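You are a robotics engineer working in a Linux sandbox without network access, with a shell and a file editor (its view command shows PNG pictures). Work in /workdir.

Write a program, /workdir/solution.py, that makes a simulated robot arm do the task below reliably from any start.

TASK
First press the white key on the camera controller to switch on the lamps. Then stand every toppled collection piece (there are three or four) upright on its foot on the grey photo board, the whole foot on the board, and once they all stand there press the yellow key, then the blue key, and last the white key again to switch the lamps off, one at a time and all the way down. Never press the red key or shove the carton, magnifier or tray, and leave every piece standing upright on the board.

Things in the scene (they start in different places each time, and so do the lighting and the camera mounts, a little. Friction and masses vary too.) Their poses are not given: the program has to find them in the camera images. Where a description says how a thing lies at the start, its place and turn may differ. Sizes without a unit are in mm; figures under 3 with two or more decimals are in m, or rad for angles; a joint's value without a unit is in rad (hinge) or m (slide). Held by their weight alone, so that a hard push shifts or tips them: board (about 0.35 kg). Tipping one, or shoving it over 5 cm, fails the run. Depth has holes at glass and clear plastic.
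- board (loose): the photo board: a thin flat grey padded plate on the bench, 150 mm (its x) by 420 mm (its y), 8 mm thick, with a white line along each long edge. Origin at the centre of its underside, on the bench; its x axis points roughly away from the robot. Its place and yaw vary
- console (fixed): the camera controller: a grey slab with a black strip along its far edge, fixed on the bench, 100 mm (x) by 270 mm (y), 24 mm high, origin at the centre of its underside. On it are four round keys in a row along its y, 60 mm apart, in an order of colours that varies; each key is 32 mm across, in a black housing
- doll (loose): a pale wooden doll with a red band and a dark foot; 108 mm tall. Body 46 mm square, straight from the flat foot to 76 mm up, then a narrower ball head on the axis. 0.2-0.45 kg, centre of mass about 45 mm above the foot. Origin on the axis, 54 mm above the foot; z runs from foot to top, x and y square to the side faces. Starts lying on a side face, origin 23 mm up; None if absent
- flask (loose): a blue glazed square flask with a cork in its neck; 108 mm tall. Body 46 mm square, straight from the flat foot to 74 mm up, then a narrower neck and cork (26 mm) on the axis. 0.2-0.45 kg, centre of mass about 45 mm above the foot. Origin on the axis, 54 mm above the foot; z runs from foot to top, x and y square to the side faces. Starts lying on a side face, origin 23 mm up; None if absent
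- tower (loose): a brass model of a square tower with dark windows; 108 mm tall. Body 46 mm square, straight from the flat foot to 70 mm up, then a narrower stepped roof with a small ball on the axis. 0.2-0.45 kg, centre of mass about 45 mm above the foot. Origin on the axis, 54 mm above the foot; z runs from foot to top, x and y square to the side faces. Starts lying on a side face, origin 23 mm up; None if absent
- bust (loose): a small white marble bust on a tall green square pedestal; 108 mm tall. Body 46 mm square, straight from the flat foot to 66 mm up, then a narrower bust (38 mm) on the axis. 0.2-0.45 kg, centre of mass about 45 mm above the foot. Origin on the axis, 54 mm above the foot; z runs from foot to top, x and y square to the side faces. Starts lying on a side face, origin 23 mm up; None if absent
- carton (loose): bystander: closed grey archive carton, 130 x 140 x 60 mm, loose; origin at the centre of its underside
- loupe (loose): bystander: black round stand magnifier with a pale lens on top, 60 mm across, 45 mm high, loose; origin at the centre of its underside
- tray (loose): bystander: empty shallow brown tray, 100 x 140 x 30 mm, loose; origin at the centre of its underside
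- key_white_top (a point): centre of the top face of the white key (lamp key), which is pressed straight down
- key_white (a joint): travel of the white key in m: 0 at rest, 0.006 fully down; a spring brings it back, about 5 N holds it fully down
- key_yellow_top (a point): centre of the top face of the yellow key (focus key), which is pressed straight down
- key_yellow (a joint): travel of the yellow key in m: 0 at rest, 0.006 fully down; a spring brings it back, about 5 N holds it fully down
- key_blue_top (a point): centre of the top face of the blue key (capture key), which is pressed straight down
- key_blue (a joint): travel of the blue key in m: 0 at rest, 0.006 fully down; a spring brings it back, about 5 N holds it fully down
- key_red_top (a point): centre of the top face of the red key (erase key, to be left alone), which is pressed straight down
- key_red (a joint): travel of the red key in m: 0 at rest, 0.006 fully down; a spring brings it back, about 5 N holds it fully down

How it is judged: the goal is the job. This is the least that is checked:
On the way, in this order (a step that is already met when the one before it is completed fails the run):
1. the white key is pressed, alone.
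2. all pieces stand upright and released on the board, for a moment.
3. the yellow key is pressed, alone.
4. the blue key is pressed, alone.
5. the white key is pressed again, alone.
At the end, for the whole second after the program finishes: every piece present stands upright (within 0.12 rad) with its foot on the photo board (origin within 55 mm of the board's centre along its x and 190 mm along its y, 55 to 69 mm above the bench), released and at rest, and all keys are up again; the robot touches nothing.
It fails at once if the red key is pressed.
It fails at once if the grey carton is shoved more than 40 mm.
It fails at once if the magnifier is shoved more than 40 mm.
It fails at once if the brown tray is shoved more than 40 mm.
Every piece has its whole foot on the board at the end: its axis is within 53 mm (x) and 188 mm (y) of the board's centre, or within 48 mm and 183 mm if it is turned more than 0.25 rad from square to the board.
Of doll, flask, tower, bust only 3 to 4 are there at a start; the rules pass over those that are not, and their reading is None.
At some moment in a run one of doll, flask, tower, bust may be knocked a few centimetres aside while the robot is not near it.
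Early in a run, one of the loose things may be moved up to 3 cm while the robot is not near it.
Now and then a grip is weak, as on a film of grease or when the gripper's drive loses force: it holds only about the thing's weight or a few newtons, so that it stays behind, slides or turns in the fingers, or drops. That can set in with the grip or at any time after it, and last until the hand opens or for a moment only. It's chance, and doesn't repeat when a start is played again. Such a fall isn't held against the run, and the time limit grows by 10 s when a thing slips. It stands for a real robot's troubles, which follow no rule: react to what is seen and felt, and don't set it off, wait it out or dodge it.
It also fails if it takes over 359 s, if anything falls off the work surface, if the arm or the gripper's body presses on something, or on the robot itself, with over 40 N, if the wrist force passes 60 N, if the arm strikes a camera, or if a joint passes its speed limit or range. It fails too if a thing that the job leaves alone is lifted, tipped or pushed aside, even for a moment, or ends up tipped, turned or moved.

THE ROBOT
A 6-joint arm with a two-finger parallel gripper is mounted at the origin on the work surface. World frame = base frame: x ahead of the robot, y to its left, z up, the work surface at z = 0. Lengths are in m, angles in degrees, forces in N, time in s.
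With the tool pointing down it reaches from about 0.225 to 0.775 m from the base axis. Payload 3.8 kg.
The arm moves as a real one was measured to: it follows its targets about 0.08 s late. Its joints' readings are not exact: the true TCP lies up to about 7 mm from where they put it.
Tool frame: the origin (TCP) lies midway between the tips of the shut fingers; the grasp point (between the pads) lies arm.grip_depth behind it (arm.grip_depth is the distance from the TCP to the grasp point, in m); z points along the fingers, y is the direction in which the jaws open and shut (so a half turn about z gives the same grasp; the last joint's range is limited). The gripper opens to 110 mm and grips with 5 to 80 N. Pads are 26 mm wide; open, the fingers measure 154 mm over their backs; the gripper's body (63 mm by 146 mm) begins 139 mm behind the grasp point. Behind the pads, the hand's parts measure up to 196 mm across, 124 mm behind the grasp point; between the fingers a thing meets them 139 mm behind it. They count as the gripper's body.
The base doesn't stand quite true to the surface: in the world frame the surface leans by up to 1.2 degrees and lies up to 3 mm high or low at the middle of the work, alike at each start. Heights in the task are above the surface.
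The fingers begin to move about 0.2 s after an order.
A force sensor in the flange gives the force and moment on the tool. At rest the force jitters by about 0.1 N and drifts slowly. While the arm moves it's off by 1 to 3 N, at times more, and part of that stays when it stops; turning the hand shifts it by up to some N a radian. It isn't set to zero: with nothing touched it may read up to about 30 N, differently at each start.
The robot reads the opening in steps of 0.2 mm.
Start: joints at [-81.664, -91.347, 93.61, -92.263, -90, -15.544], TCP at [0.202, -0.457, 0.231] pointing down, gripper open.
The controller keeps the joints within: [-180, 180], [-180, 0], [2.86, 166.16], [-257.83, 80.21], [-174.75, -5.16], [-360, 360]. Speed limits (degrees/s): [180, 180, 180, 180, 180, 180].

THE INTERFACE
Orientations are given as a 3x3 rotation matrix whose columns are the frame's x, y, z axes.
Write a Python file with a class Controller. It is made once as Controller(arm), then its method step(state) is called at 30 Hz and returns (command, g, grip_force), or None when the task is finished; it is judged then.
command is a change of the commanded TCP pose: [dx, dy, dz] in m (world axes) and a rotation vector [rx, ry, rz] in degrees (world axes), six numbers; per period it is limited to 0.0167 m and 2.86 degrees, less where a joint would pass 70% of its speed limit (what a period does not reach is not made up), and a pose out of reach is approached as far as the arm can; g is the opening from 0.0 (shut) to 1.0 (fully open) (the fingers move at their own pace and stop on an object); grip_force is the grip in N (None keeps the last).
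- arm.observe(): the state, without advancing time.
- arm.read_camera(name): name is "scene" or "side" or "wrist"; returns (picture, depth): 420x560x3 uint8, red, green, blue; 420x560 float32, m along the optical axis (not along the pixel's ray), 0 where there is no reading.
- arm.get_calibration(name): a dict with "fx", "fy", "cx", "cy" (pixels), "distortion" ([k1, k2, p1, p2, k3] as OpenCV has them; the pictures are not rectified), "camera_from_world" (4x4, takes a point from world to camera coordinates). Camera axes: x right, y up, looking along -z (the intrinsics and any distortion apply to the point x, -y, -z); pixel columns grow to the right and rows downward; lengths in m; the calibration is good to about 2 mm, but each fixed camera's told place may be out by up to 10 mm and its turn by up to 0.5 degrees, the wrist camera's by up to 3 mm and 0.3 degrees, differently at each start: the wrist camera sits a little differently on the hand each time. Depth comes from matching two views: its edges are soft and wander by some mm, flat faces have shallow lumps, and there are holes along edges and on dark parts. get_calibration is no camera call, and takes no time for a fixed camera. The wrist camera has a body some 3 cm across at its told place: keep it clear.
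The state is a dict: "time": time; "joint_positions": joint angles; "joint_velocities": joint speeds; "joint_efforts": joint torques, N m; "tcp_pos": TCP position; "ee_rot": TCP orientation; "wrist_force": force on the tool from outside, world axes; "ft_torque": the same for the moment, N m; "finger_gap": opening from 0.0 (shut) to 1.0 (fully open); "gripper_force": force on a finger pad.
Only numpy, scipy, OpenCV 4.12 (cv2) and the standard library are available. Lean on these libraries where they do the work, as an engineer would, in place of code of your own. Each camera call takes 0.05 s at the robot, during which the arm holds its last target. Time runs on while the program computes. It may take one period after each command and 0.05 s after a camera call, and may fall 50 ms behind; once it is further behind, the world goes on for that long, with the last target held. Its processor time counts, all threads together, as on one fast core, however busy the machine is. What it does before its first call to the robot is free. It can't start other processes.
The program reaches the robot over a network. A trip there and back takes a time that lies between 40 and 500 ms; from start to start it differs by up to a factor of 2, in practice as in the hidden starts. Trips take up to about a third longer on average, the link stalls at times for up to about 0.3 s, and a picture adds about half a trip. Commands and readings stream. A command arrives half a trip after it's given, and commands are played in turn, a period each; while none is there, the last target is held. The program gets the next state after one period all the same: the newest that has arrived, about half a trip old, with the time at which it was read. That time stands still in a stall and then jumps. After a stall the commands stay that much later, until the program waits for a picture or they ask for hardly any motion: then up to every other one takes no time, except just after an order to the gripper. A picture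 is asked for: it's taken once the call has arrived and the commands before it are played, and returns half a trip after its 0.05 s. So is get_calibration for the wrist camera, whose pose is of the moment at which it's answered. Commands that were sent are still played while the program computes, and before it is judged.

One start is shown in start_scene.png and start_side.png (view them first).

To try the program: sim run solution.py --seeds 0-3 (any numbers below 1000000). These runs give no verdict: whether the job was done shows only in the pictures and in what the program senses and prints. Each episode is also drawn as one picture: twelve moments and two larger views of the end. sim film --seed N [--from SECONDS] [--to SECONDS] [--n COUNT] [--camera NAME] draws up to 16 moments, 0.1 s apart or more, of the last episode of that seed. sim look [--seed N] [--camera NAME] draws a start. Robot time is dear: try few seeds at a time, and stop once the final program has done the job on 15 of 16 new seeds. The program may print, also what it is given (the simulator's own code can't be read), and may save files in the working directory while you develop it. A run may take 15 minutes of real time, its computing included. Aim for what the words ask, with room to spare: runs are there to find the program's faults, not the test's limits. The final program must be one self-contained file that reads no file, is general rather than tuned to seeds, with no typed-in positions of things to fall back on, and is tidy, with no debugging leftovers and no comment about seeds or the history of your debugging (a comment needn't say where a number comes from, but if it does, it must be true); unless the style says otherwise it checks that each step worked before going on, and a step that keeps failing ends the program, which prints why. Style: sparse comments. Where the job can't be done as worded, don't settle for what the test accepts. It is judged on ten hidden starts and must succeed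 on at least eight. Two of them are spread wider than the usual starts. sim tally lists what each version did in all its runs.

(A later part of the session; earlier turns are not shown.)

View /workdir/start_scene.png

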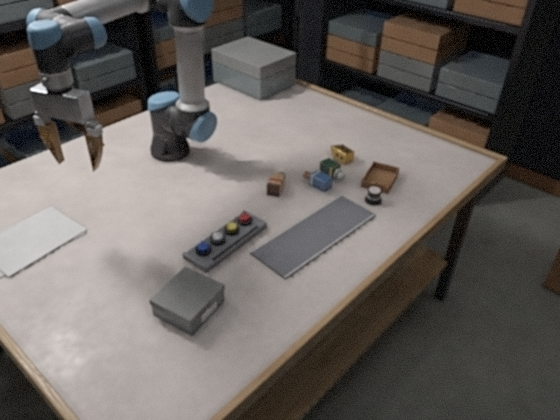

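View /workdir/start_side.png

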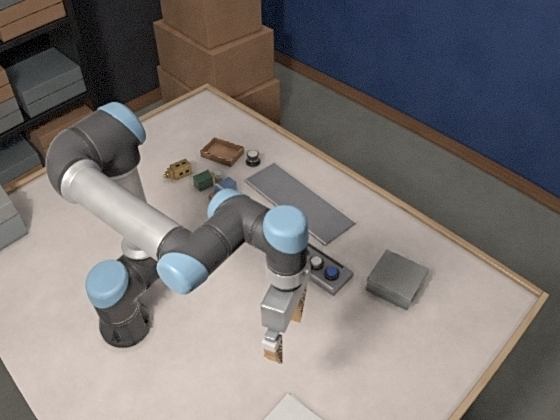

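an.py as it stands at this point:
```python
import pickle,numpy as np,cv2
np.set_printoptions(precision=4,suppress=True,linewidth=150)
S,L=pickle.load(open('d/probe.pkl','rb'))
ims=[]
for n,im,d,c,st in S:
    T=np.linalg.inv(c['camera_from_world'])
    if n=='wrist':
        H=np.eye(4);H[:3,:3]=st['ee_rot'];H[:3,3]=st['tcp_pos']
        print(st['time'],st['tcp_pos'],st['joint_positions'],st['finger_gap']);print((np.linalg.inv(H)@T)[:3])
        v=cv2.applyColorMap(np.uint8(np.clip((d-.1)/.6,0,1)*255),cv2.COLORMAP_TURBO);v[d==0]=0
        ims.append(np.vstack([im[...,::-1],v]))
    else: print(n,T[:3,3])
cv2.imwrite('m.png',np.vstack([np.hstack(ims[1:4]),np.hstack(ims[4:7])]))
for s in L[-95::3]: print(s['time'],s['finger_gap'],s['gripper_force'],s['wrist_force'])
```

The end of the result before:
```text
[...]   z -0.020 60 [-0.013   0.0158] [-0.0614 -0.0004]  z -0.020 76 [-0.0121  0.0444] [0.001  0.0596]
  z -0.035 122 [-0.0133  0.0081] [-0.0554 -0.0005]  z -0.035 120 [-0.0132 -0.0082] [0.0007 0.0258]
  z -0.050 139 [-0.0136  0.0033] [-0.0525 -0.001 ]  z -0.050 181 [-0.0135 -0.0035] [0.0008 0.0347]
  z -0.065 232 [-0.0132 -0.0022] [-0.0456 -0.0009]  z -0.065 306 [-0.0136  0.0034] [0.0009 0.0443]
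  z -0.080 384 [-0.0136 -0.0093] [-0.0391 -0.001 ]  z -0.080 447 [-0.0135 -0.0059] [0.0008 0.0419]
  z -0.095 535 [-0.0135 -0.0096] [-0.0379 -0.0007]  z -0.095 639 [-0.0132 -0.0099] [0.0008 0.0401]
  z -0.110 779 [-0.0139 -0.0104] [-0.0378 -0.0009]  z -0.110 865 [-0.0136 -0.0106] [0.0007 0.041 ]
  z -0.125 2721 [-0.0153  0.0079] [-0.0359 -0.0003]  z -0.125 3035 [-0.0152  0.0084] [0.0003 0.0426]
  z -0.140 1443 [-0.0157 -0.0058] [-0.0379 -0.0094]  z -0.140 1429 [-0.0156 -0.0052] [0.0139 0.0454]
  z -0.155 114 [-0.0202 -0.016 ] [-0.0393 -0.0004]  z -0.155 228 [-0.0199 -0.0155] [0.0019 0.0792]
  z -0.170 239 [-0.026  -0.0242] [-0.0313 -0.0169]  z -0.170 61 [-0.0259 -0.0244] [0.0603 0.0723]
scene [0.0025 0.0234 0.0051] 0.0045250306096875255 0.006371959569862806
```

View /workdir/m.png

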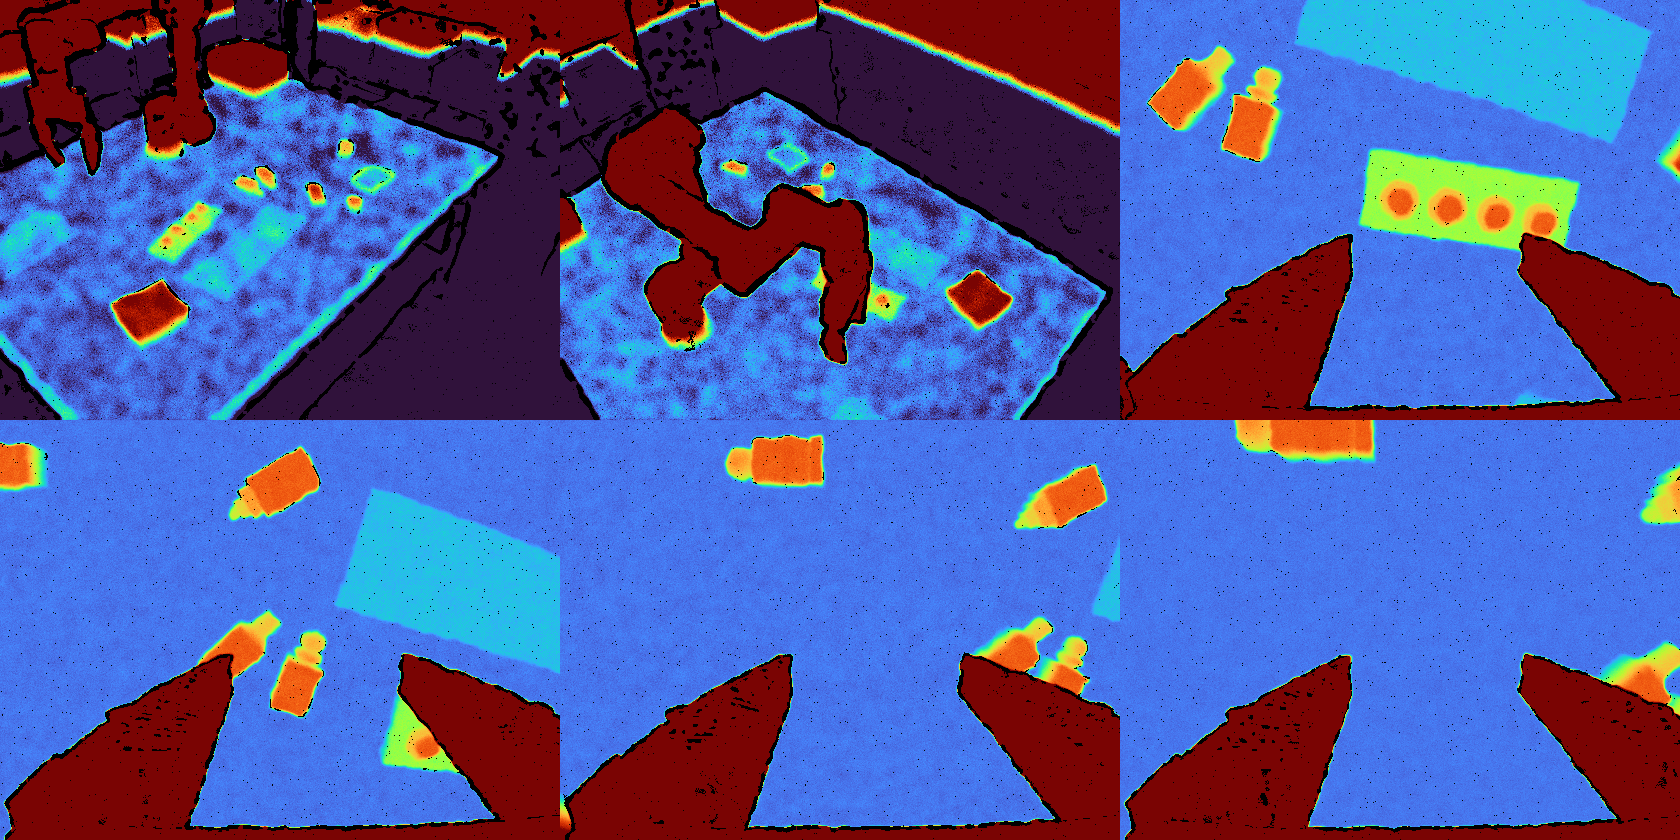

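```bash
cd /workdir; cat >> an2.py <<'E'
print('profile')
n,im,d,c,st=S[9]
Q=(cloud(d,c)-st['tcp_pos'])@st['ee_rot'];Q=Q[(d>0)&(Q[...,2]<.02)&(Q[...,0]<-.009)]
for z in np.arange(.01,-.13,-.005):
    q=Q[(abs(Q[:,2]-z)<.0025)&(Q[:,1]<0)]
    if len(q)>1: print('%.3f'%z,len(q),np.median(q[:,0]).round(4),(-.0204-q[:,1].min()).round(4))
cv2.imwrite('m.png',cv2.resize(S[9][1][220:420,120:520,::-1],None,fx=4,fy=4,interpolation=cv2.INTER_CUBIC))
E
python3 an2.py | sed -n '/profile/,$p'
cat > probe2.py <<'E'
import numpy as np, pickle, time
from scipy.spatial.transform import Rotation as Ro
def rot(psi,tau):
    p,t=np.radians([psi,tau]);c=np.array([np.cos(p),np.sin(p),0]);Z=np.array([0,0,1.])
    z=-c*np.sin(t)-Z*np.cos(t);x=-c*np.cos(t)+Z*np.sin(t)
    return np.c_[x,np.cross(z,x),z]
E
sed -n '3,/def run/p' probe.py >> probe2.py; cat >> probe2.py <<'E'
        s.p=np.array(s.st['tcp_pos']); s.R=np.array(s.st['ee_rot'])
        s.shot('wrist')
        for r,a in [(.56,-35),(.56,12),(.56,59),(.29,59),(.29,12),(.29,-35)]:
            yield from s.move(np.array([r*np.cos(np.radians(a)),r*np.sin(np.radians(a)),.32]),rot(a,0)); s.shot('wrist')
        pickle.dump((s.shots,s.log),open('d/sv_%d.pkl'%int(s.shots[0][3]['fx']*1000),'wb'))
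E
sim run probe2.py --seeds 2-5; ls d
```

View /workdir/m.png

```text
profile
0.005 2 -0.0096 0.0047
0.000 6 -0.0101 0.0065
-0.005 10 -0.0116 0.0099
-0.010 30 -0.0116 0.0118
-0.015 52 -0.0116 0.0158
-0.020 72 -0.0113 0.0201
-0.025 84 -0.0117 0.0185
-0.030 87 -0.0117 0.0238
-0.035 133 -0.0117 0.0242
-0.040 162 -0.0115 0.0289
-0.045 152 -0.0114 0.0294
-0.050 179 -0.0117 0.028
-0.055 195 -0.0119 0.0328
-0.060 218 -0.0122 0.035
-0.065 249 -0.0125 0.0356
-0.070 297 -0.0126 0.0352
-0.075 379 -0.0127 0.0437
-0.080 394 -0.0128 0.0411
-0.085 523 -0.0127 0.041
-0.090 520 -0.0127 0.0413
-0.095 527 -0.0127 0.0426
-0.100 616 -0.0128 0.043
-0.105 700 -0.0128 0.043
-0.110 823 -0.0128 0.0427
-0.115 717 -0.0129 0.0485
-0.120 741 -0.0132 0.0467
-0.125 1252 -0.0139 0.0461
-0.130 990 -0.0147 0.0436
seed 2: ran (16.88 s)
  peaks (forces smoothed over 0.04 s; joint_speed as a share of its limit): {'wrist_N': 4.64, 'joint_speed': 0.4}
  printed:
    0.0189 ['PlanningError', 'get_calibration', 'grip_depth', 'observe', 'read_camera']
seed 3: ran (16.72 s)
  peaks (forces smoothed over 0.04 s; joint_speed as a share of its limit): {'wrist_N': 2.55, 'joint_speed': 0.4}
  printed:
    0.0189 ['PlanningError', 'get_calibration', 'grip_depth', 'observe', 'read_camera']
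seed 4: ran (17.16 s)
  peaks (forces smoothed over 0.04 s; joint_speed as a share of its limit): {'wrist_N': 5.27, 'joint_speed': 0.4}
  printed:
    0.0189 ['PlanningError', 'get_calibration', 'grip_depth', 'observe', 'read_camera']
seed 5: ran (16.62 s)
  peaks (forces smoothed over 0.04 s; joint_speed as a share of its limit): {'wrist_N': 4.73, 'joint_speed': 0.4}
  printed:
    0.0189 ['PlanningError', 'get_calibration', 'grip_depth', 'observe', 'read_camera']
seed 2 drawn, picture: /workdir/pics/film_5_2.png
seed 3 drawn, picture: /workdir/pics/film_5_3.png
seed 4 drawn, picture: /workdir/pics/film_5_4.png
seed 5 drawn, picture: /workdir/pics/film_5_5.png
4 run
probe.pkl
sv_365064.pkl
```

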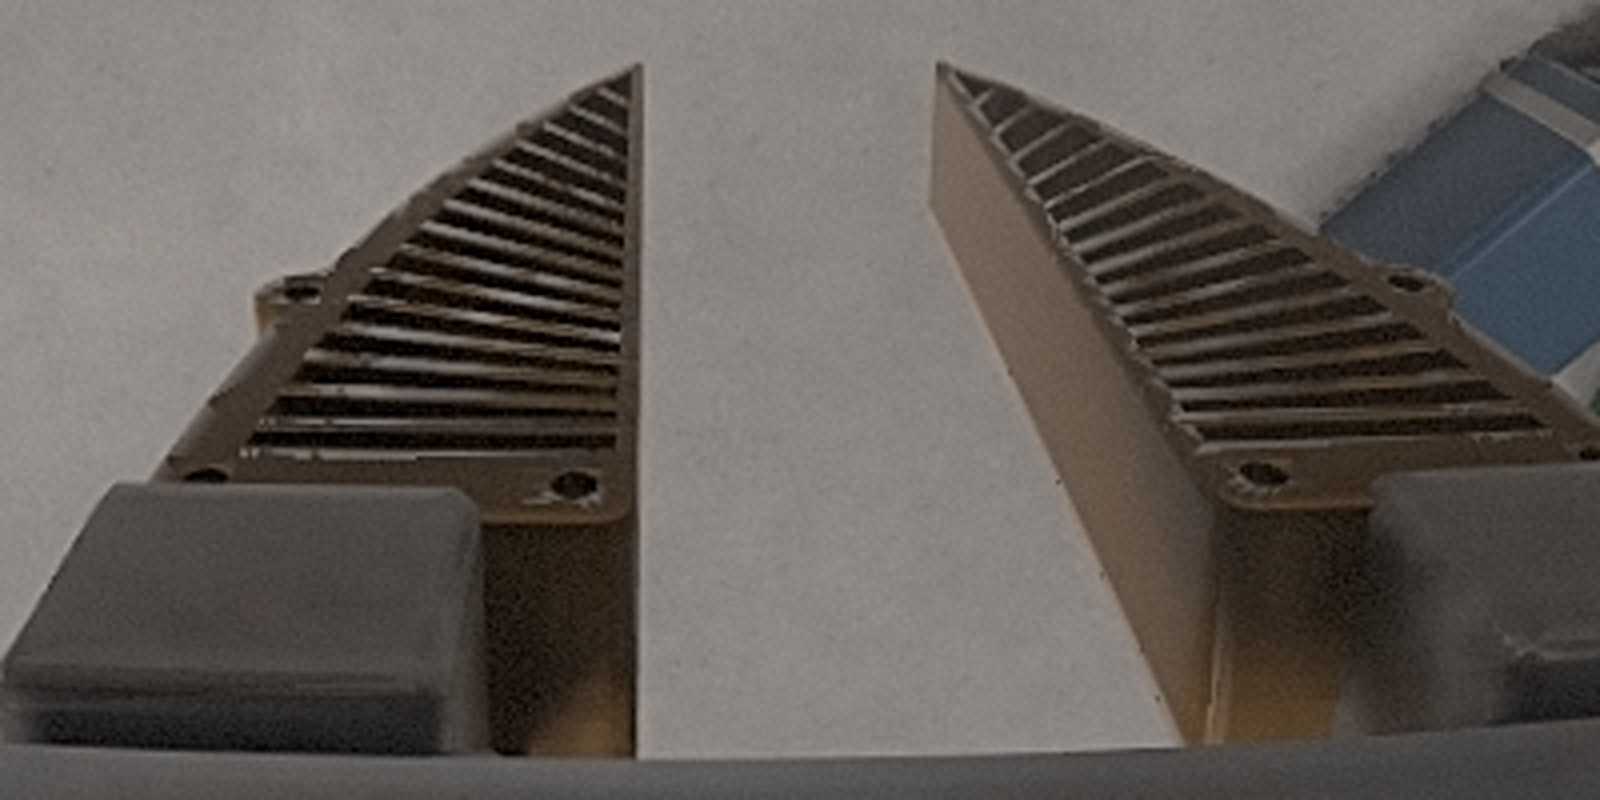

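```bash
cd /workdir; cat > p1.py <<'E'
"""Switch the lamps on, stand the toppled pieces on the photo board, focus, capture, lamps off.

A pose is (x, y, height over the bench, heading, lean) of the grasp point, with the jaws level.
The heading is the direction of the hand's camera side; a positive lean tips the wrist that way.
"""
from dataclasses import dataclass
from itertools import combinations, product

import cv2
import numpy as np
from scipy.optimize import linear_sum_assignment
from scipy.spatial import cKDTree
from scipy.spatial.transform import Rotation

RATE = 30
TIME_LIMIT = 350.0
FULL_GAP = 0.110
GRIP_FORCE = 36.0
TRAVEL_HEIGHT = 0.19
CAMERA_AHEAD = 0.079

HALF, LENGTH, SHOULDER, BALANCE = 0.023, 0.108, 0.076, 0.045
BOARD_HALF, BOARD_TOP = np.array([0.075, 0.210]), 0.008
BOARD_USABLE = np.array([0.040, 0.174])
KEY_PITCH, KEY_TRAVEL = 0.060, 0.006
KEY_HUES = {"white": (1, 1, 1), "yellow": (1, 0.9, 0.25), "blue": (0.3, 0.45, 1), "red": (1, 0.28, 0.28)}

JOINT_LOW = np.array([-180, -180, 2.86, -257.83, -174.75, -360])
JOINT_HIGH = np.array([180, 0, 166.16, 80.21, -5.16, 360])
JOINT_MARGIN = np.array([5, 5, 18, 5, 10, 5])
BASE, UPPER_ARM, FOREARM, WRIST_ASIDE, WRIST_LINK, HAND = 0.163, 0.425, 0.392, 0.134, 0.100, 0.322

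CELL = 0.002
MAP_CORNER, MAP_SHAPE = np.array([-0.10, -0.70]), (520, 760)
UP = np.array([0.0, 0.0, 1.0])


class Retry(Exception):
    """A step went wrong and may be tried again."""


class Failure(Exception):
    """The job cannot go on."""


# ---------------------------------------------------------------- geometry

def wrap(angle):
    return (angle + 180) % 360 - 180


def unit(angle):
    a = np.radians(angle)
    return np.stack([np.cos(a), np.sin(a)], -1)


def bearing(v):
    return np.degrees(np.arctan2(v[..., 1], v[..., 0]))


def norm(v):
    return np.linalg.norm(v, axis=-1)


def local(points, centre, yaw):
    return (points[..., :2] - centre[:2]) @ np.stack([unit(yaw), unit(yaw + 90)], 1)


def disc(size):
    return cv2.getStructuringElement(cv2.MORPH_ELLIPSE, (size, size))


def rectangle(xy):
    """Centre, (short, long) sides and the short side's bearing of the least enclosing rectangle."""
    centre, (a, b), yaw = cv2.minAreaRect(np.float32(xy * 1000))
    return np.array(centre) / 1000, np.array(sorted((a, b))) / 1000, yaw if a < b else yaw + 90


def box_distance(points, low, high):
    out = np.maximum(low - points, points - high)
    return norm(np.maximum(out, 0)) + np.minimum(out.max(-1), 0)


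def tool_axes(pose):
    side = np.concatenate([unit(pose[..., 3]), np.zeros_like(pose[..., :1])], -1)
    lean = np.radians(pose[..., 4:5])
    x = -side * np.cos(lean) + UP * np.sin(lean)
    z = -side * np.sin(lean) - UP * np.cos(lean)
    return np.stack([x, np.cross(z, x), z], -1)


def backed_off(pose, distance):
    return np.r_[pose[:3] - distance * tool_axes(pose)[:, 2], pose[3:]]


def at_height(pose, height):
    return np.r_[pose[:2], height, pose[3:]]


def densify(waypoints, step=0.02):
    path = [waypoints[0][None]]
    for a, b in zip(waypoints, waypoints[1:]):
        span = max(norm(b[:3] - a[:3]), 0.2 * np.radians(norm(b[3:] - a[3:])))
        path.append(np.linspace(a, b, int(span / step) + 2)[1:])
    return np.vstack(path)


def segment_distance(p, a, b):
    t = np.clip(((p - a) * (b - a)).sum(-1) / ((b - a) ** 2).sum(-1), 0, 1)
    return norm(p - a - t[..., None] * (b - a))


def solve_arm(poses):
    """Joint angles for each pose, and whether it is in range with the arm clear of itself."""
    poses = np.atleast_2d(poses)
    x, y, z = np.moveaxis(tool_axes(poses), -1, 0)
    wrist = poses[:, :3] - HAND * z
    radius = np.maximum(norm(wrist[:, :2]), WRIST_ASIDE)
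    pan = bearing(wrist) - np.degrees(np.arcsin(WRIST_ASIDE / radius))
    ahead = np.c_[unit(pan), np.zeros(len(pan))]
    left = np.cross(UP, ahead)
    link = np.cross(z, left)
    link /= norm(link)[:, None] + 1e-9
    cuff = wrist - WRIST_LINK * link - WRIST_ASIDE * left
    out, rise = (cuff * ahead).sum(1), cuff[:, 2] - BASE
    cosine = (out ** 2 + rise ** 2 - UPPER_ARM ** 2 - FOREARM ** 2) / (2 * UPPER_ARM * FOREARM)
    bend = np.arccos(np.clip(cosine, -1, 1))
    lift = np.arctan2(rise, out) + np.arctan2(FOREARM * np.sin(bend), UPPER_ARM + FOREARM * np.cos(bend))
    pitch = lift - bend - np.pi / 2 - np.arctan2(link[:, 2], (link * ahead).sum(1))
    swing = -np.arccos(np.clip((z * left).sum(1), -1, 1))
    roll = np.degrees(np.arctan2((link * y).sum(1), -(link * x).sum(1)))
    roll = pan - poses[:, 3] + wrap(roll - pan + poses[:, 3])
    joints = np.c_[pan, np.degrees(np.c_[-lift, bend, pitch, swing]), roll]

    ok = ((joints > JOINT_LOW + JOINT_MARGIN) & (joints < JOINT_HIGH - JOINT_MARGIN)).all(1)
    ok &= (radius > 0.21) & (cuff[:, 2] > 0.135)
    shoulder = BASE * UP + WRIST_ASIDE * left
    elbow = BASE * UP + UPPER_ARM * (np.cos(lift)[:, None] * ahead + np.sin(lift)[:, None] * UP)
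    hand = [poses[:, :3] - 0.16 * z + s * y for s in (-0.06, 0.06)] + [poses[:, :3] - 0.2 * z - 0.06 * x]
    for part in hand:
        ok &= segment_distance(part, elbow, cuff) > 0.10
    for part in hand + [poses[:, :3], wrist, wrist - WRIST_LINK * link]:
        ok &= segment_distance(part, shoulder, elbow + WRIST_ASIDE * left) > 0.13
        ok &= segment_distance(part, 0 * UP, BASE * UP) > 0.16
    ok &= segment_distance(cuff, 0 * UP, BASE * UP) > 0.17
    return joints, ok


def reachable(poses):
    return solve_arm(np.array(poses))[1].all()


def hand_clearance(pose, gap, points):
    """Least distance from the points to the wedge-shaped fingers, body, camera and wrist."""
    p = (points - pose[:3]) @ tool_axes(pose)
    p = p[(np.abs(p[:, 0] + 0.025) < 0.12) & (np.abs(p[:, 1]) < 0.14) & (p[:, 2] < 0.06)]
    if not len(p):
        return 0.04
    p[:, 1] = np.abs(p[:, 1])
    thickness = np.interp(p[:, 2], [-0.10, -0.06, -0.019, 0.019], [0.046, 0.040, 0.023, 0.004])
    finger = p.copy()
    finger[:, 1] = np.abs(p[:, 1] - (gap + thickness) / 2) - thickness / 2
    return min(0.04,
               box_distance(finger, (-0.013, -1, -0.14), (0.013, 0, 0.019)).min(),
               box_distance(p, (-0.033, -1, -0.22), (0.033, 0.098, -0.115)).min(),
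               box_distance(p, (-0.100, -1, -0.24), (0.0, 0.050, -0.180)).min(),
               box_distance(p, (-0.055, -1, -0.39), (0.055, 0.055, -0.220)).min())


@dataclass
class Piece:
    centre: np.ndarray  # of mass
    yaw: float          # from foot to head, or of a side face when upright
    pitch: float        # 0 lying, 90 upright
    leaning: bool = False

    @property
    def upright(self):
        return self.pitch == 90

    def covers(self, points, margin=0.005):
        u, v = local(points, self.centre, self.yaw).T
        if self.upright:
            return np.hypot(u, v) < (0.05 if self.leaning else 0.035) + margin
        return (np.abs(v) < HALF + margin) & (u > -BALANCE - margin) & (u < LENGTH - BALANCE + margin)


@dataclass
class Hold:
    """How a piece sits in the fingers."""
    angle: float   # the piece's pitch plus the hand's lean
    foot: float    # from the grasp point to the foot, along the piece
    offset: float  # from the grasp point to the piece's axis

    def axes(self, pose):
        ahead, pitch = np.r_[unit(pose[3]), 0], np.radians(self.angle - pose[4])
        along = ahead * np.cos(pitch) + UP * np.sin(pitch)
        across = np.cross(UP, ahead)
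        return np.stack([along, across, np.cross(along, across)], 1)

    def clearance(self, pose, points):
        p = (points - pose[:3]) @ self.axes(pose) + (self.foot, 0, self.offset)
        return box_distance(p, (0, -HALF, -HALF), (LENGTH, HALF, HALF)).min(initial=0.04)

    def overhang(self, pose):
        """How far the piece reaches below the grasp point."""
        outline = np.array([(u, 0, w) for u in (0, SHOULDER) for w in (-HALF, HALF)] + [(LENGTH, 0, -0.01)])
        return -((outline - (self.foot, 0, self.offset)) @ self.axes(pose)[2]).min()


@dataclass
class Grasp:
    cost: float
    pose: np.ndarray
    gap: float
    hold: Hold


# ---------------------------------------------------------------- perception

def fit_plane(points):
    return np.linalg.lstsq(np.c_[points[:, :2], np.ones(len(points))], points[:, 2], rcond=None)[0]


def above(points, plane):
    return points[..., 2] - points[..., :2] @ plane[:2] - plane[2]


def fit_bench(points):
    points = points[np.abs(points[:, 2]) < 0.04]
    if len(points) < 500:
        raise Retry("the bench is not in the picture")
    rng = np.random.default_rng(0)
    points = points[rng.integers(len(points), size=2500)]
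    planes = [fit_plane(points[i:i + 3]) for i in range(0, 180, 3)]
    plane = max(planes, key=lambda k: (np.abs(above(points, k)) < 0.0015).sum())
    for _ in range(3):
        plane = fit_plane(points[np.abs(above(points, plane)) < 0.002])
    if (np.abs(above(points, plane) + BOARD_TOP) < 0.002).mean() > 0.08:  # that plane was the board
        plane[2] -= BOARD_TOP
    return plane


class WristCamera:
    def __init__(self, calibration, state, shape):
        c = calibration
        self.focal, self.centre = np.array([c["fx"], c["fy"]]), np.array([c["cx"], c["cy"]])
        self.distortion = np.asarray(c["distortion"], float)
        matrix = np.array([[c["fx"], 0, c["cx"]], [0, c["fy"], c["cy"]], [0, 0, 1]])
        pixels = np.indices(shape)[::-1].reshape(2, -1).T.astype(float)
        xy = cv2.undistortPoints(pixels[:, None].copy(), matrix, self.distortion).reshape(*shape, 2)
        self.field = norm(xy).max()
        world = np.linalg.inv(c["camera_from_world"])
        self.axes = state["ee_rot"].T @ world[:3, :3] * (1, -1, -1)
        self.place = state["ee_rot"].T @ (world[:3, 3] - state["tcp_pos"])
        self.rays = np.dstack([xy, np.ones(shape)]) @ self.axes.T

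    def align_to_fingers(self, depth):
        """Correct the told mounting place so that the open fingers appear where they are."""
        x, y, z = (self.rays * depth[..., None] + self.place)[depth > 0].T
        shank = (z > -0.11) & (z < -0.04)
        faces = [y[shank & (np.abs(x) < 0.007) & (np.abs(s * y - FULL_GAP / 2) < 0.007)] for s in (-1, 1)]
        backs = x[shank & (np.abs(x + 0.013) < 0.007) & (np.abs(np.abs(y) - 0.068) < 0.008)]
        if min(map(len, faces + [backs])) > 100:
            self.place -= (np.median(backs) + 0.013, np.mean([np.median(f) for f in faces]), 0)

    def project(self, points):
        """Pixel and depth of points in the tool frame; the pixel is -1 outside the field of view."""
        p = (points - self.place) @ self.axes
        xy = p[:, :2] / np.maximum(p[:, 2:], 0.01)
        r2 = (xy ** 2).sum(1, keepdims=True)
        pixel = xy * (1 + self.distortion[0] * r2 + self.distortion[1] * r2 ** 2) * self.focal + self.centre
        return np.rint(np.where(r2 < self.field ** 2, pixel, -1)).astype(int), p[:, 2]


class View:
    """A wrist picture as points (x, y, height over the bench)."""

    def __init__(self, camera, rgb, depth, state):
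        self.camera, self.rgb = camera, rgb
        self.tcp, self.axes = state["tcp_pos"], state["ee_rot"]
        self.depth = cv2.medianBlur(depth, 3)
        self.in_tool = camera.rays * self.depth[..., None] + camera.place
        self.points = self.in_tool @ self.axes.T + self.tcp
        x, y, z = np.moveaxis(self.in_tool, -1, 0)
        fingers = (z < 0.008) & (np.abs(x) < 0.02) & (np.abs(y) > state["finger_gap"] * FULL_GAP / 2)
        hand = (self.depth > 0) & (fingers | (z < -0.10))
        self.seen = (self.depth > 0) & (cv2.dilate(np.uint8(hand), disc(13)) == 0)
        self.plane = fit_bench(self.points[::3, ::3][self.seen[::3, ::3]])
        self.points[..., 2] = above(self.points, self.plane)
        jump = cv2.morphologyEx(self.depth, cv2.MORPH_GRADIENT, disc(3))
        self.solid = self.seen & (jump < 6.5 * self.depth / camera.focal[0])  # not smeared over an edge

    def shows(self, points):
        """Which of the points would be in the picture if they were still there."""
        world = np.c_[points[:, :2], points[:, 2] + points[:, :2] @ self.plane[:2] + self.plane[2]]
        pixel, distance = self.camera.project((world - self.tcp) @ self.axes)
        inside = ((pixel >= 0) & (pixel < self.depth.shape[::-1])).all(1)
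        col, row = np.where(inside[:, None], pixel, 0).T
        farthest = cv2.dilate(np.where(self.seen, self.depth, 0), disc(5))
        return inside & (distance < farthest[row, col] + 0.012)


def lying_templates():
    """For each yaw: a lying piece's top face, the rim around that face, and its head."""
    grid = np.moveaxis(np.indices((65, 65)) - 32, 0, -1) * CELL
    templates = {}
    for yaw in range(-180, 180, 6):
        u, v = np.moveaxis(local(grid, np.zeros(2), yaw), -1, 0)
        u, v = u + BALANCE, np.abs(v)
        face = (u > 0.002) & (u < 0.064) & (v < 0.021)
        rim = (u > -0.007) & (u < 0.105) & (v < 0.029) & ((u < 0) | (v > np.where(u < 0.08, HALF, 0.018)))
        head = (u > 0.078) & (u < 0.098) & (v < 0.006)
        templates[yaw] = [np.float32(m / m.sum()) for m in (face, rim, head)]
    return templates


class World:
    """What stands on the bench, as last seen."""

    def __init__(self):
        self.cloud = np.empty((0, 6))
        self.bench = np.zeros(3)
        self.board = None
        self.keys = {}
        self.templates = lying_templates()
        self.xy = (np.moveaxis(np.indices(MAP_SHAPE), 0, -1) + 0.5) * CELL + MAP_CORNER

    def add(self, view):
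        raised = view.solid & (view.points[..., 2] > 0.0045) & (view.points[..., 2] < 0.16)
        new = np.c_[view.points[raised], view.rgb[raised]]
        cell = (new[:, :2] - MAP_CORNER) / CELL
        new = new[((cell > 0) & (cell < MAP_SHAPE)).all(1) & (norm(new[:, :2]) > 0.2)]
        self.cloud = np.vstack([self.cloud[~view.shows(self.cloud[:, :3])], new])

    def interpret(self):
        cloud = self.cloud[np.argsort(self.cloud[:, 2])]
        cell = tuple(((cloud[:, :2] - MAP_CORNER) / CELL).astype(int).T)
        height = np.zeros(MAP_SHAPE, np.float32)
        height[cell] = cloud[:, 2]
        self.height = np.where(height > 0, height, cv2.morphologyEx(height, cv2.MORPH_CLOSE, disc(5)))
        self.raised = cloud[cloud[:, 2] > 0.016]
        self.find_board()
        self.pieces = self.find_standing()
        self.pieces += self.find_lying()
        self.find_obstacles()

    def blobs(self, mask, least_area):
        count, labels, stats, _ = cv2.connectedComponentsWithStats(np.uint8(mask))
        for i in range(1, count):
            col, row, width, rows, area = stats[i]
            if area * CELL ** 2 >= least_area:
                rr, cc = np.nonzero(labels[row:row + rows, col:col + width] == i)
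                yield rr + row, cc + col

    def around(self, centre, radius):
        return self.raised[norm(self.raised[:, :2] - centre[:2]) < radius]

    def find_board(self):
        level = np.uint8(np.abs(cv2.medianBlur(self.height, 5) - BOARD_TOP - 0.0005) < 0.003)
        fits = []
        for cells in self.blobs(cv2.morphologyEx(level, cv2.MORPH_OPEN, disc(5)), 0.03):
            centre, sides, yaw = rectangle(self.xy[cells])
            fits.append((np.abs(sides - 2 * BOARD_HALF).max(), centre, yaw))
        if fits:
            error, centre, yaw = min(fits, key=lambda fit: fit[0])
            if error < (0.014 if self.board else 0.05):
                self.board = centre, wrap(yaw if unit(yaw) @ centre > 0 else yaw + 180)

    def on_board(self, xy, half=BOARD_HALF):
        return (np.abs(local(xy, *self.board)) < half).all(-1)

    def in_place(self, piece):
        return piece.upright and not piece.leaning and self.on_board(piece.centre, BOARD_USABLE)

    def find_keys(self):
        tops = []
        for cells in self.blobs(cv2.medianBlur(self.height, 3) > 0.0425, 0.0004):
            centre, sides, _ = rectangle(self.xy[cells])
            if 0.022 < sides[0] and sides[1] < 0.044:
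                tops.append(centre)
        for a, b in combinations(tops, 2):
            misses = norm(np.linspace(a, b, 4)[:, None] - np.array(tops))
            if abs(norm(a - b) - 3 * KEY_PITCH) > 0.01 or misses.min(1).max() > 0.008:
                continue
            row = np.array(tops)[misses.argmin(1)]
            faces = np.array([np.median(self.around(c, 0.011), 0) for c in row])
            colours, hues = faces[:, 3:], np.array(list(KEY_HUES.values()))
            mismatch = norm((hues / norm(hues)[:, None])[:, None] - colours / norm(colours)[:, None])
            names, order = linear_sum_assignment(mismatch)
            if mismatch[names, order].max() < 0.25:
                self.keys = {name: np.r_[row[i], faces[i, 2]] for name, i in zip(KEY_HUES, order)}
                return True
        return False

    def find_standing(self):
        pieces = []
        for cells in self.blobs(cv2.dilate(np.uint8(self.height > 0.088), disc(7)), 0.0003):
            top = self.height[cells].max()
            crown = self.xy[cells][self.height[cells] > top - 0.014]
            peak, sides, _ = rectangle(crown)
            body = self.around(peak, 0.044)
            body = body[body[:, 2] > 0.06]
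            if sides[1] > 0.07 or top > 0.135 or len(body) < 120 or len(crown) < 8:
                continue
            centre, sides, yaw = rectangle(body[:, :2])
            if sides[0] < 0.07:
                ground = BOARD_TOP * bool(self.board and self.on_board(centre, BOARD_HALF + 0.015))
                leaning = sides[1] > 0.062 or norm(centre - peak) > 0.013
                pieces.append(Piece(np.r_[centre if leaning else (centre + peak) / 2, ground + BALANCE],
                                    yaw, 90, leaning))
        return pieces

    def find_lying(self):
        tall = cv2.dilate(np.uint8(self.height > 0.095), disc(25)) > 0
        faces = np.float32((self.height > 0.040) & ~tall)
        filled = np.float32(self.height > 0.022)
        matches = []
        for rows, cols in self.blobs(cv2.erode(faces, disc(15)), 0.0001):
            if len(rows) * CELL ** 2 > 0.009:  # the carton
                continue
            window = np.s_[max(rows.min() - 32, 0):rows.max() + 33, max(cols.min() - 32, 0):cols.max() + 33]
            at = rows - window[0].start, cols - window[1].start
            for yaw, (face, rim, head) in self.templates.items():
                fit = cv2.filter2D(faces[window], -1, face - 0.7 * rim, borderType=cv2.BORDER_CONSTANT)[at]
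                headed = cv2.filter2D(filled[window], -1, head, borderType=cv2.BORDER_CONSTANT)[at]
                score = fit + np.minimum(headed, 0.6) - 0.6
                matches += [(score[i], yaw, rows[i], cols[i]) for i in np.flatnonzero(score > 0.6)]
        matches = np.array(sorted(matches, reverse=True)).reshape(-1, 4)
        centres = self.xy[matches[:, 2].astype(int), matches[:, 3].astype(int)]
        pieces = []
        while len(matches):
            guess = Piece(centres[0], matches[0, 1], 0)
            piece = fit_lying(self.raised, guess)
            if piece:
                pieces.append(piece)
            others = ~guess.covers(centres, 0.016)
            matches, centres = matches[others], centres[others]
        return pieces

    def find_obstacles(self):
        height = np.zeros_like(self.height)
        for cells in self.blobs(self.height > 0.016, 4 * CELL ** 2):
            height[cells] = self.height[cells]
        tops = np.dstack([self.xy[::3, ::3], height[::3, ::3]])
        points = [tops[tops[..., 2] > 0]]
        for level in np.arange(0.016, 0.16, 0.012):
            mask = np.uint8(height > level)
            wall = np.nonzero(mask > cv2.erode(mask, disc(3)))
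            points.append(np.c_[self.xy[wall], np.minimum(height[wall], level + 0.012)][::2])
        self.obstacles = np.vstack(points)
        loose = np.zeros(len(self.obstacles), bool)
        for piece in self.pieces:
            loose |= piece.covers(self.obstacles)
        self.bystanders = self.obstacles[~loose]

    def obstacles_without(self, piece):
        return self.obstacles[~piece.covers(self.obstacles)]


def fit_lying(cloud, guess):
    """Refine a lying piece from the points of its top face; None if no such coloured face is there."""
    uv = local(cloud, guess.centre, guess.yaw)
    near = (np.abs(uv[:, 0] + 0.018) < 0.037) & (np.abs(uv[:, 1]) < HALF + 0.009)
    points, colours = np.c_[uv[near], cloud[near, 2]], cloud[near, 3:]
    core = (np.abs(points[:, 0] + 0.011) < 0.024) & (np.abs(points[:, 1]) < 0.014) & (points[:, 2] > 0.035)
    if core.sum() < 150:
        return None
    plane = fit_plane(points[core])
    flat = np.abs(above(points, plane)) < 0.003
    if flat[core].mean() < 0.8:
        return None
    if np.percentile(np.ptp(colours[flat], axis=1) / (colours[flat].max(1) + 1), 60) < 0.2:
        return None
    face = points[flat, :2]
    turns = np.arange(-12, 12.1, 0.5)
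    edges = np.percentile(face @ unit(turns + 90).T, [1.5, 98.5], axis=0)
    widths = edges[1] - edges[0]
    best = int(np.rint(np.flatnonzero(widths < widths.min() + 0.0004).mean()))
    turn, shift = 0.0, np.zeros(2)
    if widths[best] < 0.036:
        return None
    if widths[best] < 0.049:  # wider when a neighbour touches it
        turn = turns[best]
        shift = np.array([np.percentile(face @ unit(turn), 1) - 0.0015 + BALANCE, edges[:, best].mean()])
    yaw = guess.yaw + turn
    xy = guess.centre[:2] + shift[0] * unit(yaw) + shift[1] * unit(yaw + 90)
    xy += HALF * (plane[0] * unit(yaw) + plane[1] * unit(yaw + 90))
    return Piece(np.r_[xy, plane[2] - HALF], wrap(yaw), np.degrees(np.arctan(plane[0])))


def measure_hold(view, grip_depth, expected):
    """Fit the held piece's side face in the strip between the fingers; None if it is not seen."""
    p = view.in_tool[(view.depth > 0) & (view.points[..., 2] > BOARD_TOP + 0.004)] + (0, 0, grip_depth)
    p = p[(np.abs(p[:, 1]) < 0.014) & (norm(p) < 0.10)]
    profile = -p[:, [0, 2]]
    cells, counts = np.unique(np.rint(profile / 0.001), axis=0, return_counts=True)
    cells = cells[counts > 2] * 0.001
    bins = np.arange(-0.012, 0.04, 0.001)
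    angles = np.arange(expected.angle - 60, min(expected.angle + 40, 60), 1.5)
    if len(cells) < 40 or not len(angles):
        return None
    cover = []
    for angle in angles:
        grid = np.histogram2d(*local(cells, np.zeros(2), angle).T, [np.arange(-0.09, 0.07, 0.003), bins])[0]
        cover.append(((grid[:, 1:] + grid[:, :-1]) > 0).sum(0))
    i, j = np.unravel_index(np.argmax(cover), np.shape(cover))
    if cover[i][j] < 17:
        return None
    angle, level = angles[i], bins[j + 1]
    for _ in range(3):
        u, w = local(profile, np.zeros(2), angle).T
        face = np.abs(w - level) < 0.0015
        slope, level = np.polyfit(u[face], w[face], 1)
        angle += np.degrees(np.arctan(slope))
    return Hold(angle, -np.percentile(u[face], 0.5), HALF - level)
E
cat > viz.py <<'E'
import numpy as np,cv2
def draw(w,S,scale=2):
    v=cv2.applyColorMap(np.uint8(np.clip(w.height/.12,0,1)*255),cv2.COLORMAP_TURBO)
    v=cv2.resize(v,None,fx=scale,fy=scale,interpolation=cv2.INTER_NEAREST)
    px=lambda p:np.int32(((np.array(p)[...,:2]-S.MAP_CORNER)/S.CELL*scale)[...,::-1])
    def rect(c,yaw,u0,u1,h,col): cv2.polylines(v,[px([c[:2]+a*S.unit(yaw)+b*S.unit(yaw+90) for a,b in[(u0,-h),(u1,-h),(u1,h),(u0,h)]]).copy()],True,col,1)
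    for p in w.pieces:
        if p.upright: rect(p.centre,p.yaw,-.023,.023,.023,(0,0,255) if p.leaning else (255,255,255))
        else: rect(p.centre,p.yaw,-.045,.025,.023,(0,0,255));rect(p.centre,p.yaw,.025,.063,.008,(0,0,255))
    if w.board: rect(*w.board,-.075,.075,.21,(255,255,255))
    for k,p in w.keys.items(): cv2.putText(v,k[0],tuple(map(int,px(p))),0,.5,(0,0,0))
    return v
E
cat > t1.py <<'E'
import pickle,time,numpy as np,cv2,p1 as S,viz
np.set_printoptions(precision=4,suppress=True,linewidth=150)
o=[]
for f in ['d/probe.pkl','d/sv_365064.pkl']:
    sh=[s for s in pickle.load(open(f,'rb'))[0] if s[0]=='wrist']
    if 'probe' in f: sh=sh[:5]
    cam=S.WristCamera(sh[0][3],sh[0][4],(420,560));print(cam.place);cam.align_to_fingers(sh[0][2]);print(cam.place)
    w=S.World()
    for n,im,d,c,st in sh[1:]:
        t=time.process_time();v=S.View(cam,im,d,st);w.add(v);print(v.plane,time.process_time()-t)
    t=time.process_time();w.interpret();print(time.process_time()-t,w.find_keys(),w.keys,w.board,len(w.obstacles),len(w.cloud));print(*w.pieces,sep='\n')
    o.append(viz.draw(w,S)[200:])
cv2.imwrite('m.png',np.vstack(o))
E
python3 t1.py
```

View /workdir/m.png

```text
[-0.0791  0.024  -0.2222]
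[-0.0798  0.0217 -0.2222]
[0.0012 0.017  0.005 ] 0.02653673099999998
[0.0023 0.0189 0.005 ] 0.03393762599999994
[0.002  0.0209 0.0045] 0.024107706999999978
[0.002  0.0208 0.0046] 0.023828795999999874
0.4944368840000002 True {'white': array([ 0.4205, -0.2365,  0.0464]), 'yellow': array([ 0.4345, -0.2945,  0.0464]), 'blue': array([ 0.451 , -0.353 ,  0.0458]), 'red': array([ 0.4056, -0.1768,  0.0463])} (array([ 0.6272, -0.1862]), 7.006799697875977) 2500 66584
Piece(centre=array([0.6228, 0.14  , 0.0231]), yaw=np.float64(143.0), pitch=np.float64(0.032543892815972315), leaning=False)
Piece(centre=array([0.5217, 0.4524, 0.0232]), yaw=np.float64(112.5), pitch=np.float64(1.016712253175879), leaning=False)
Piece(centre=array([0.4286, 0.1064, 0.023 ]), yaw=np.float64(-15.0), pitch=np.float64(0.06806717596553676), leaning=False)
[-0.0791  0.024  -0.2222]
[-0.0786  0.0239 -0.2222]
[0.0031 0.0192 0.0042] 0.021279600999999815
[0.0021 0.021  0.0041] 0.019012286999999795
[0.     0.0215 0.0041] 0.019708007999999833
[0.0002 0.0204 0.0047] 0.018948466000000108
[0.0013 0.0202 0.0048] 0.020171919000000038
[0.0021 0.0194 0.0048] 0.02193556200000013
0.359291813 True {'white': array([ 0.3575, -0.2685,  0.0462]), 'yellow': array([ 0.365 , -0.389 ,  0.0459]), 'blue': array([ 0.363 , -0.33  ,  0.0463]), 'red': array([ 0.3695, -0.4505,  0.0459])} (array([ 0.5589, -0.1944]), 1.301952600479126) 3434 69343
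Piece(centre=array([0.4304, 0.418 , 0.0235]), yaw=np.float64(-101.0), pitch=np.float64(0.0392795101686706), leaning=False)
Piece(centre=array([0.3963, 0.1705, 0.0232]), yaw=np.float64(78.0), pitch=np.float64(1.079680256963139), leaning=False)
Piece(centre=array([0.4951, 0.1644, 0.0235]), yaw=np.float64(-104.0), pitch=np.float64(2.0574839712778497), leaning=False)
```

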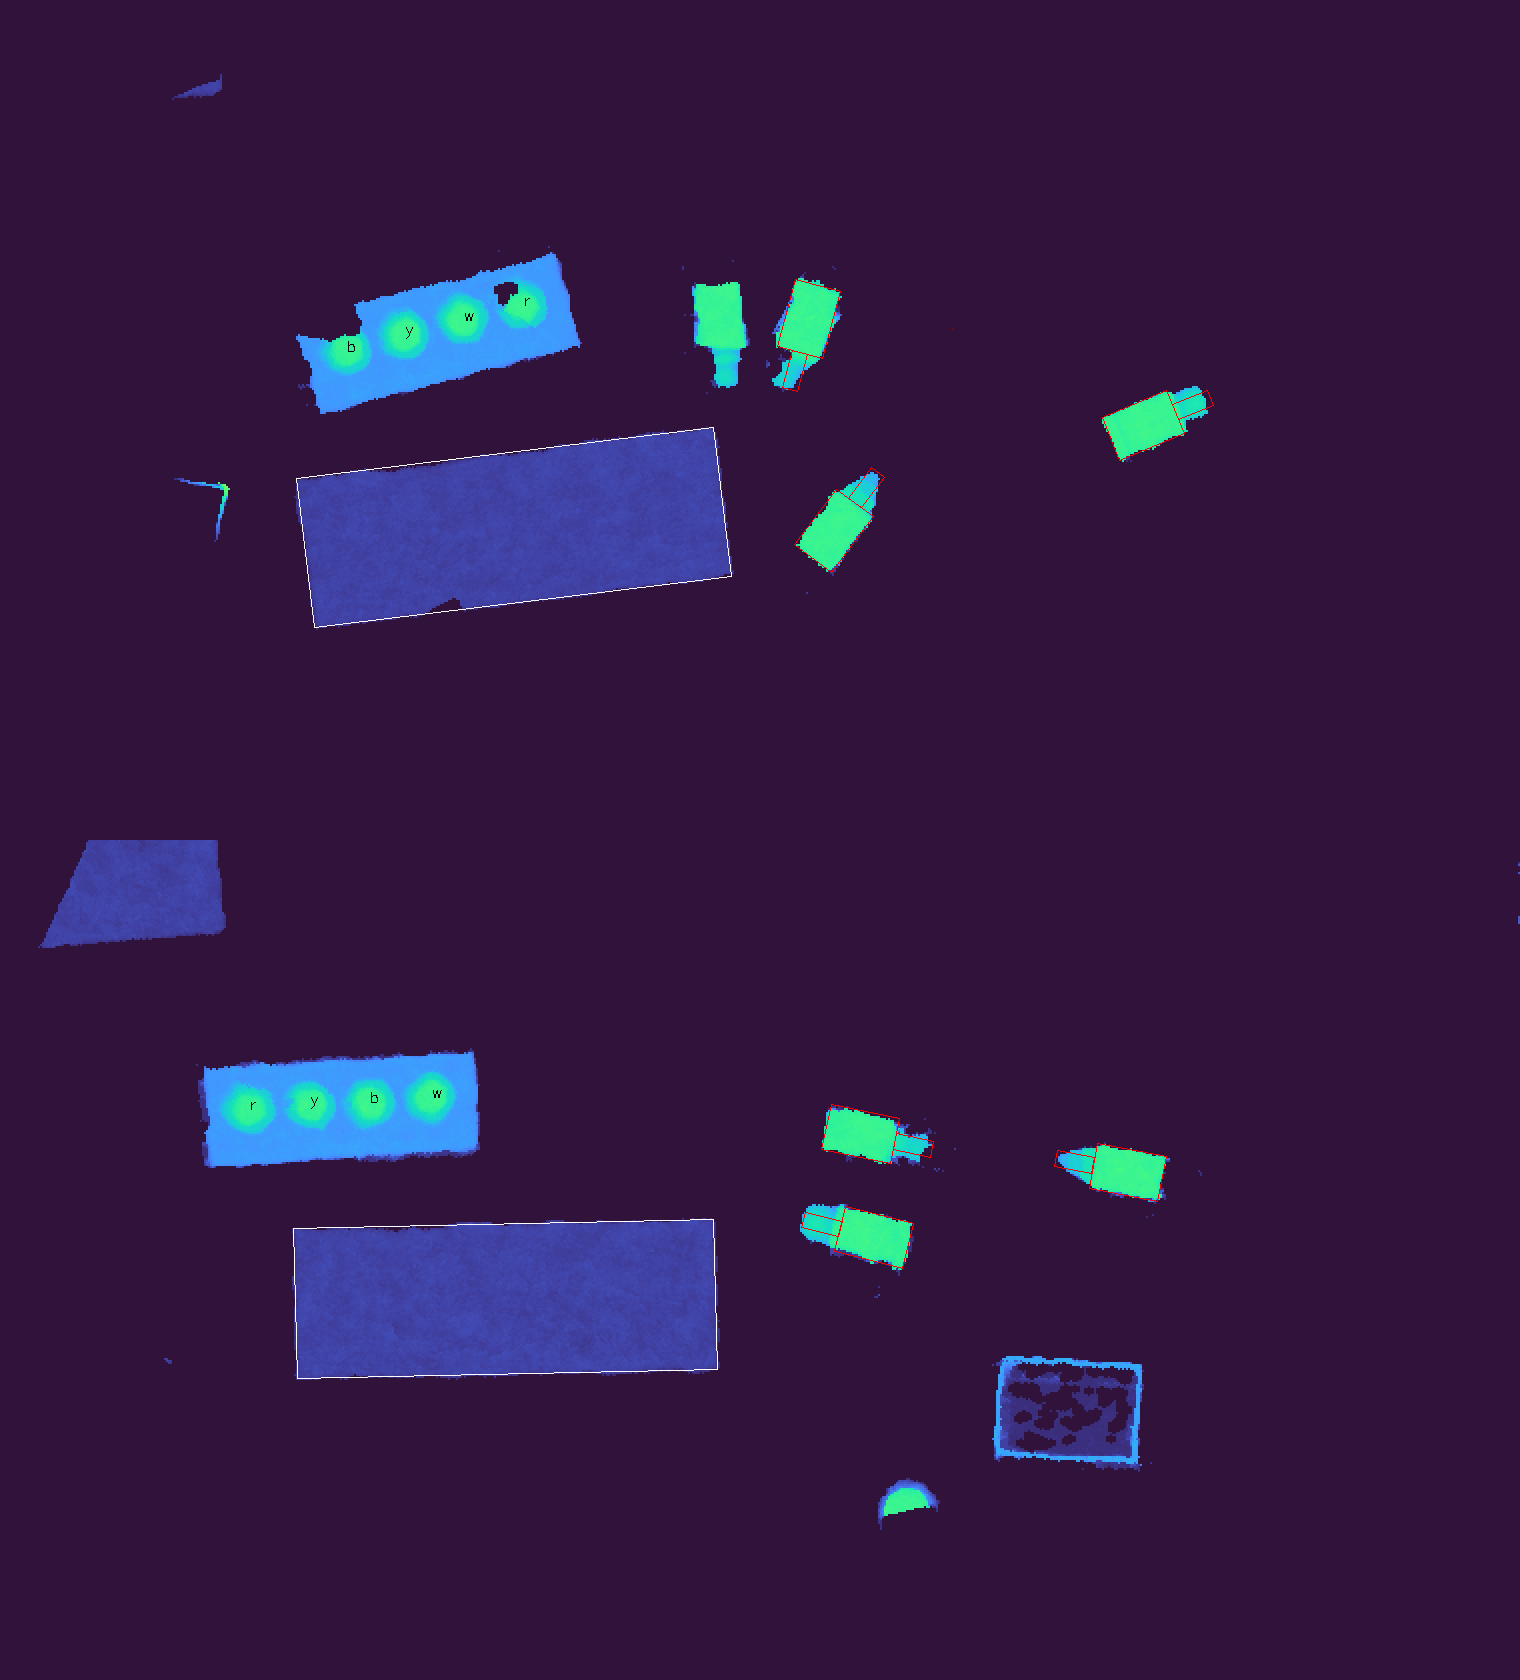

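```bash
cd /workdir; cat >> t1.py <<'E'
E
sed -i 's/^    o.append/    for c in [p.centre for p in w.pieces]+[np.array(x) for x in [(.425,.02),(.76,.208),(.40,-.33)]]+list(w.keys.values()):\n        a=w.around(c,.014)[:,3:]\n        if len(a): print(c,np.median(a,0),np.percentile(np.ptp(a,axis=1)\/(a.max(1)+1),[30,60]))\n    o.append/' t1.py; python3 t1.py | grep -v Piece
```

```text
[-0.0791  0.024  -0.2222]
[-0.0798  0.0217 -0.2222]
[0.0012 0.017  0.005 ] 0.02564712899999999
[0.0023 0.0189 0.005 ] 0.03352201399999988
[0.002  0.0209 0.0045] 0.021535760000000126
[0.002  0.0208 0.0046] 0.020893190000000006
0.4757117169999998 True {'white': array([ 0.4205, -0.2365,  0.0464]), 'yellow': array([ 0.4345, -0.2945,  0.0464]), 'blue': array([ 0.451 , -0.353 ,  0.0458]), 'red': array([ 0.4056, -0.1768,  0.0463])} (array([ 0.6272, -0.1862]), 7.006799697875977) 2500 66584
[0.6228 0.14   0.0231] [71. 56. 42.] [0.2958 0.4048]
[0.5217 0.4524 0.0232] [120.  98.  75.] [0.3622 0.3833]
[0.4286 0.1064 0.023 ] [64. 74. 84.] [0.2299 0.2414]
[0.425 0.02 ] [67. 84. 71.] [0.1913 0.1977]
[ 0.4  -0.33] [121. 117. 114.] [0.05   0.0559]
[ 0.4205 -0.2365  0.0464] [134. 132. 124.] [0.0741 0.0803]
[ 0.4345 -0.2945  0.0464] [149. 138.  77.] [0.4564 0.4834]
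[ 0.451  -0.353   0.0458] [ 65.  76. 116.] [0.4262 0.4492]
[ 0.4056 -0.1768  0.0463] [111.  51.  49.] [0.537  0.5575]
[-0.0791  0.024  -0.2222]
[-0.0786  0.0239 -0.2222]
[0.0031 0.0192 0.0042] 0.020992180000000138
[0.0021 0.021  0.0041] 0.02140822099999995
[0.     0.0215 0.0041] 0.020965769999999884
[0.0002 0.0204 0.0047] 0.021849702000000137
[0.0013 0.0202 0.0048] 0.023785015999999937
[0.0021 0.0194 0.0048] 0.029398237000000105
0.38604508299999973 True {'white': array([ 0.3575, -0.2685,  0.0462]), 'yellow': array([ 0.365 , -0.389 ,  0.0459]), 'blue': array([ 0.363 , -0.33  ,  0.0463]), 'red': array([ 0.3695, -0.4505,  0.0459])} (array([ 0.5589, -0.1944]), 1.301952600479126) 3434 69343
[0.4304 0.418  0.0235] [131. 106.  67.] [0.3811 0.4776]
[0.3963 0.1705 0.0232] [71. 89. 75.] [0.1957 0.2065]
[0.4951 0.1644 0.0235] [151.5 123.5  99.5] [0.3152 0.4154]
[0.76  0.208] [140. 135. 127.] [0.0878 0.0946]
[ 0.4  -0.33] [76. 73. 73.] [0.0366 0.0451]
[ 0.3575 -0.2685  0.0462] [141. 137. 129.] [0.0822 0.0851]
[ 0.365  -0.389   0.0459] [140. 117.  64.] [0.5181 0.5423]
[ 0.363  -0.33    0.0463] [52. 63. 98.] [0.4455 0.4694]
[ 0.3695 -0.4505  0.0459] [125.  54.  52.] [0.5662 0.5859]
```

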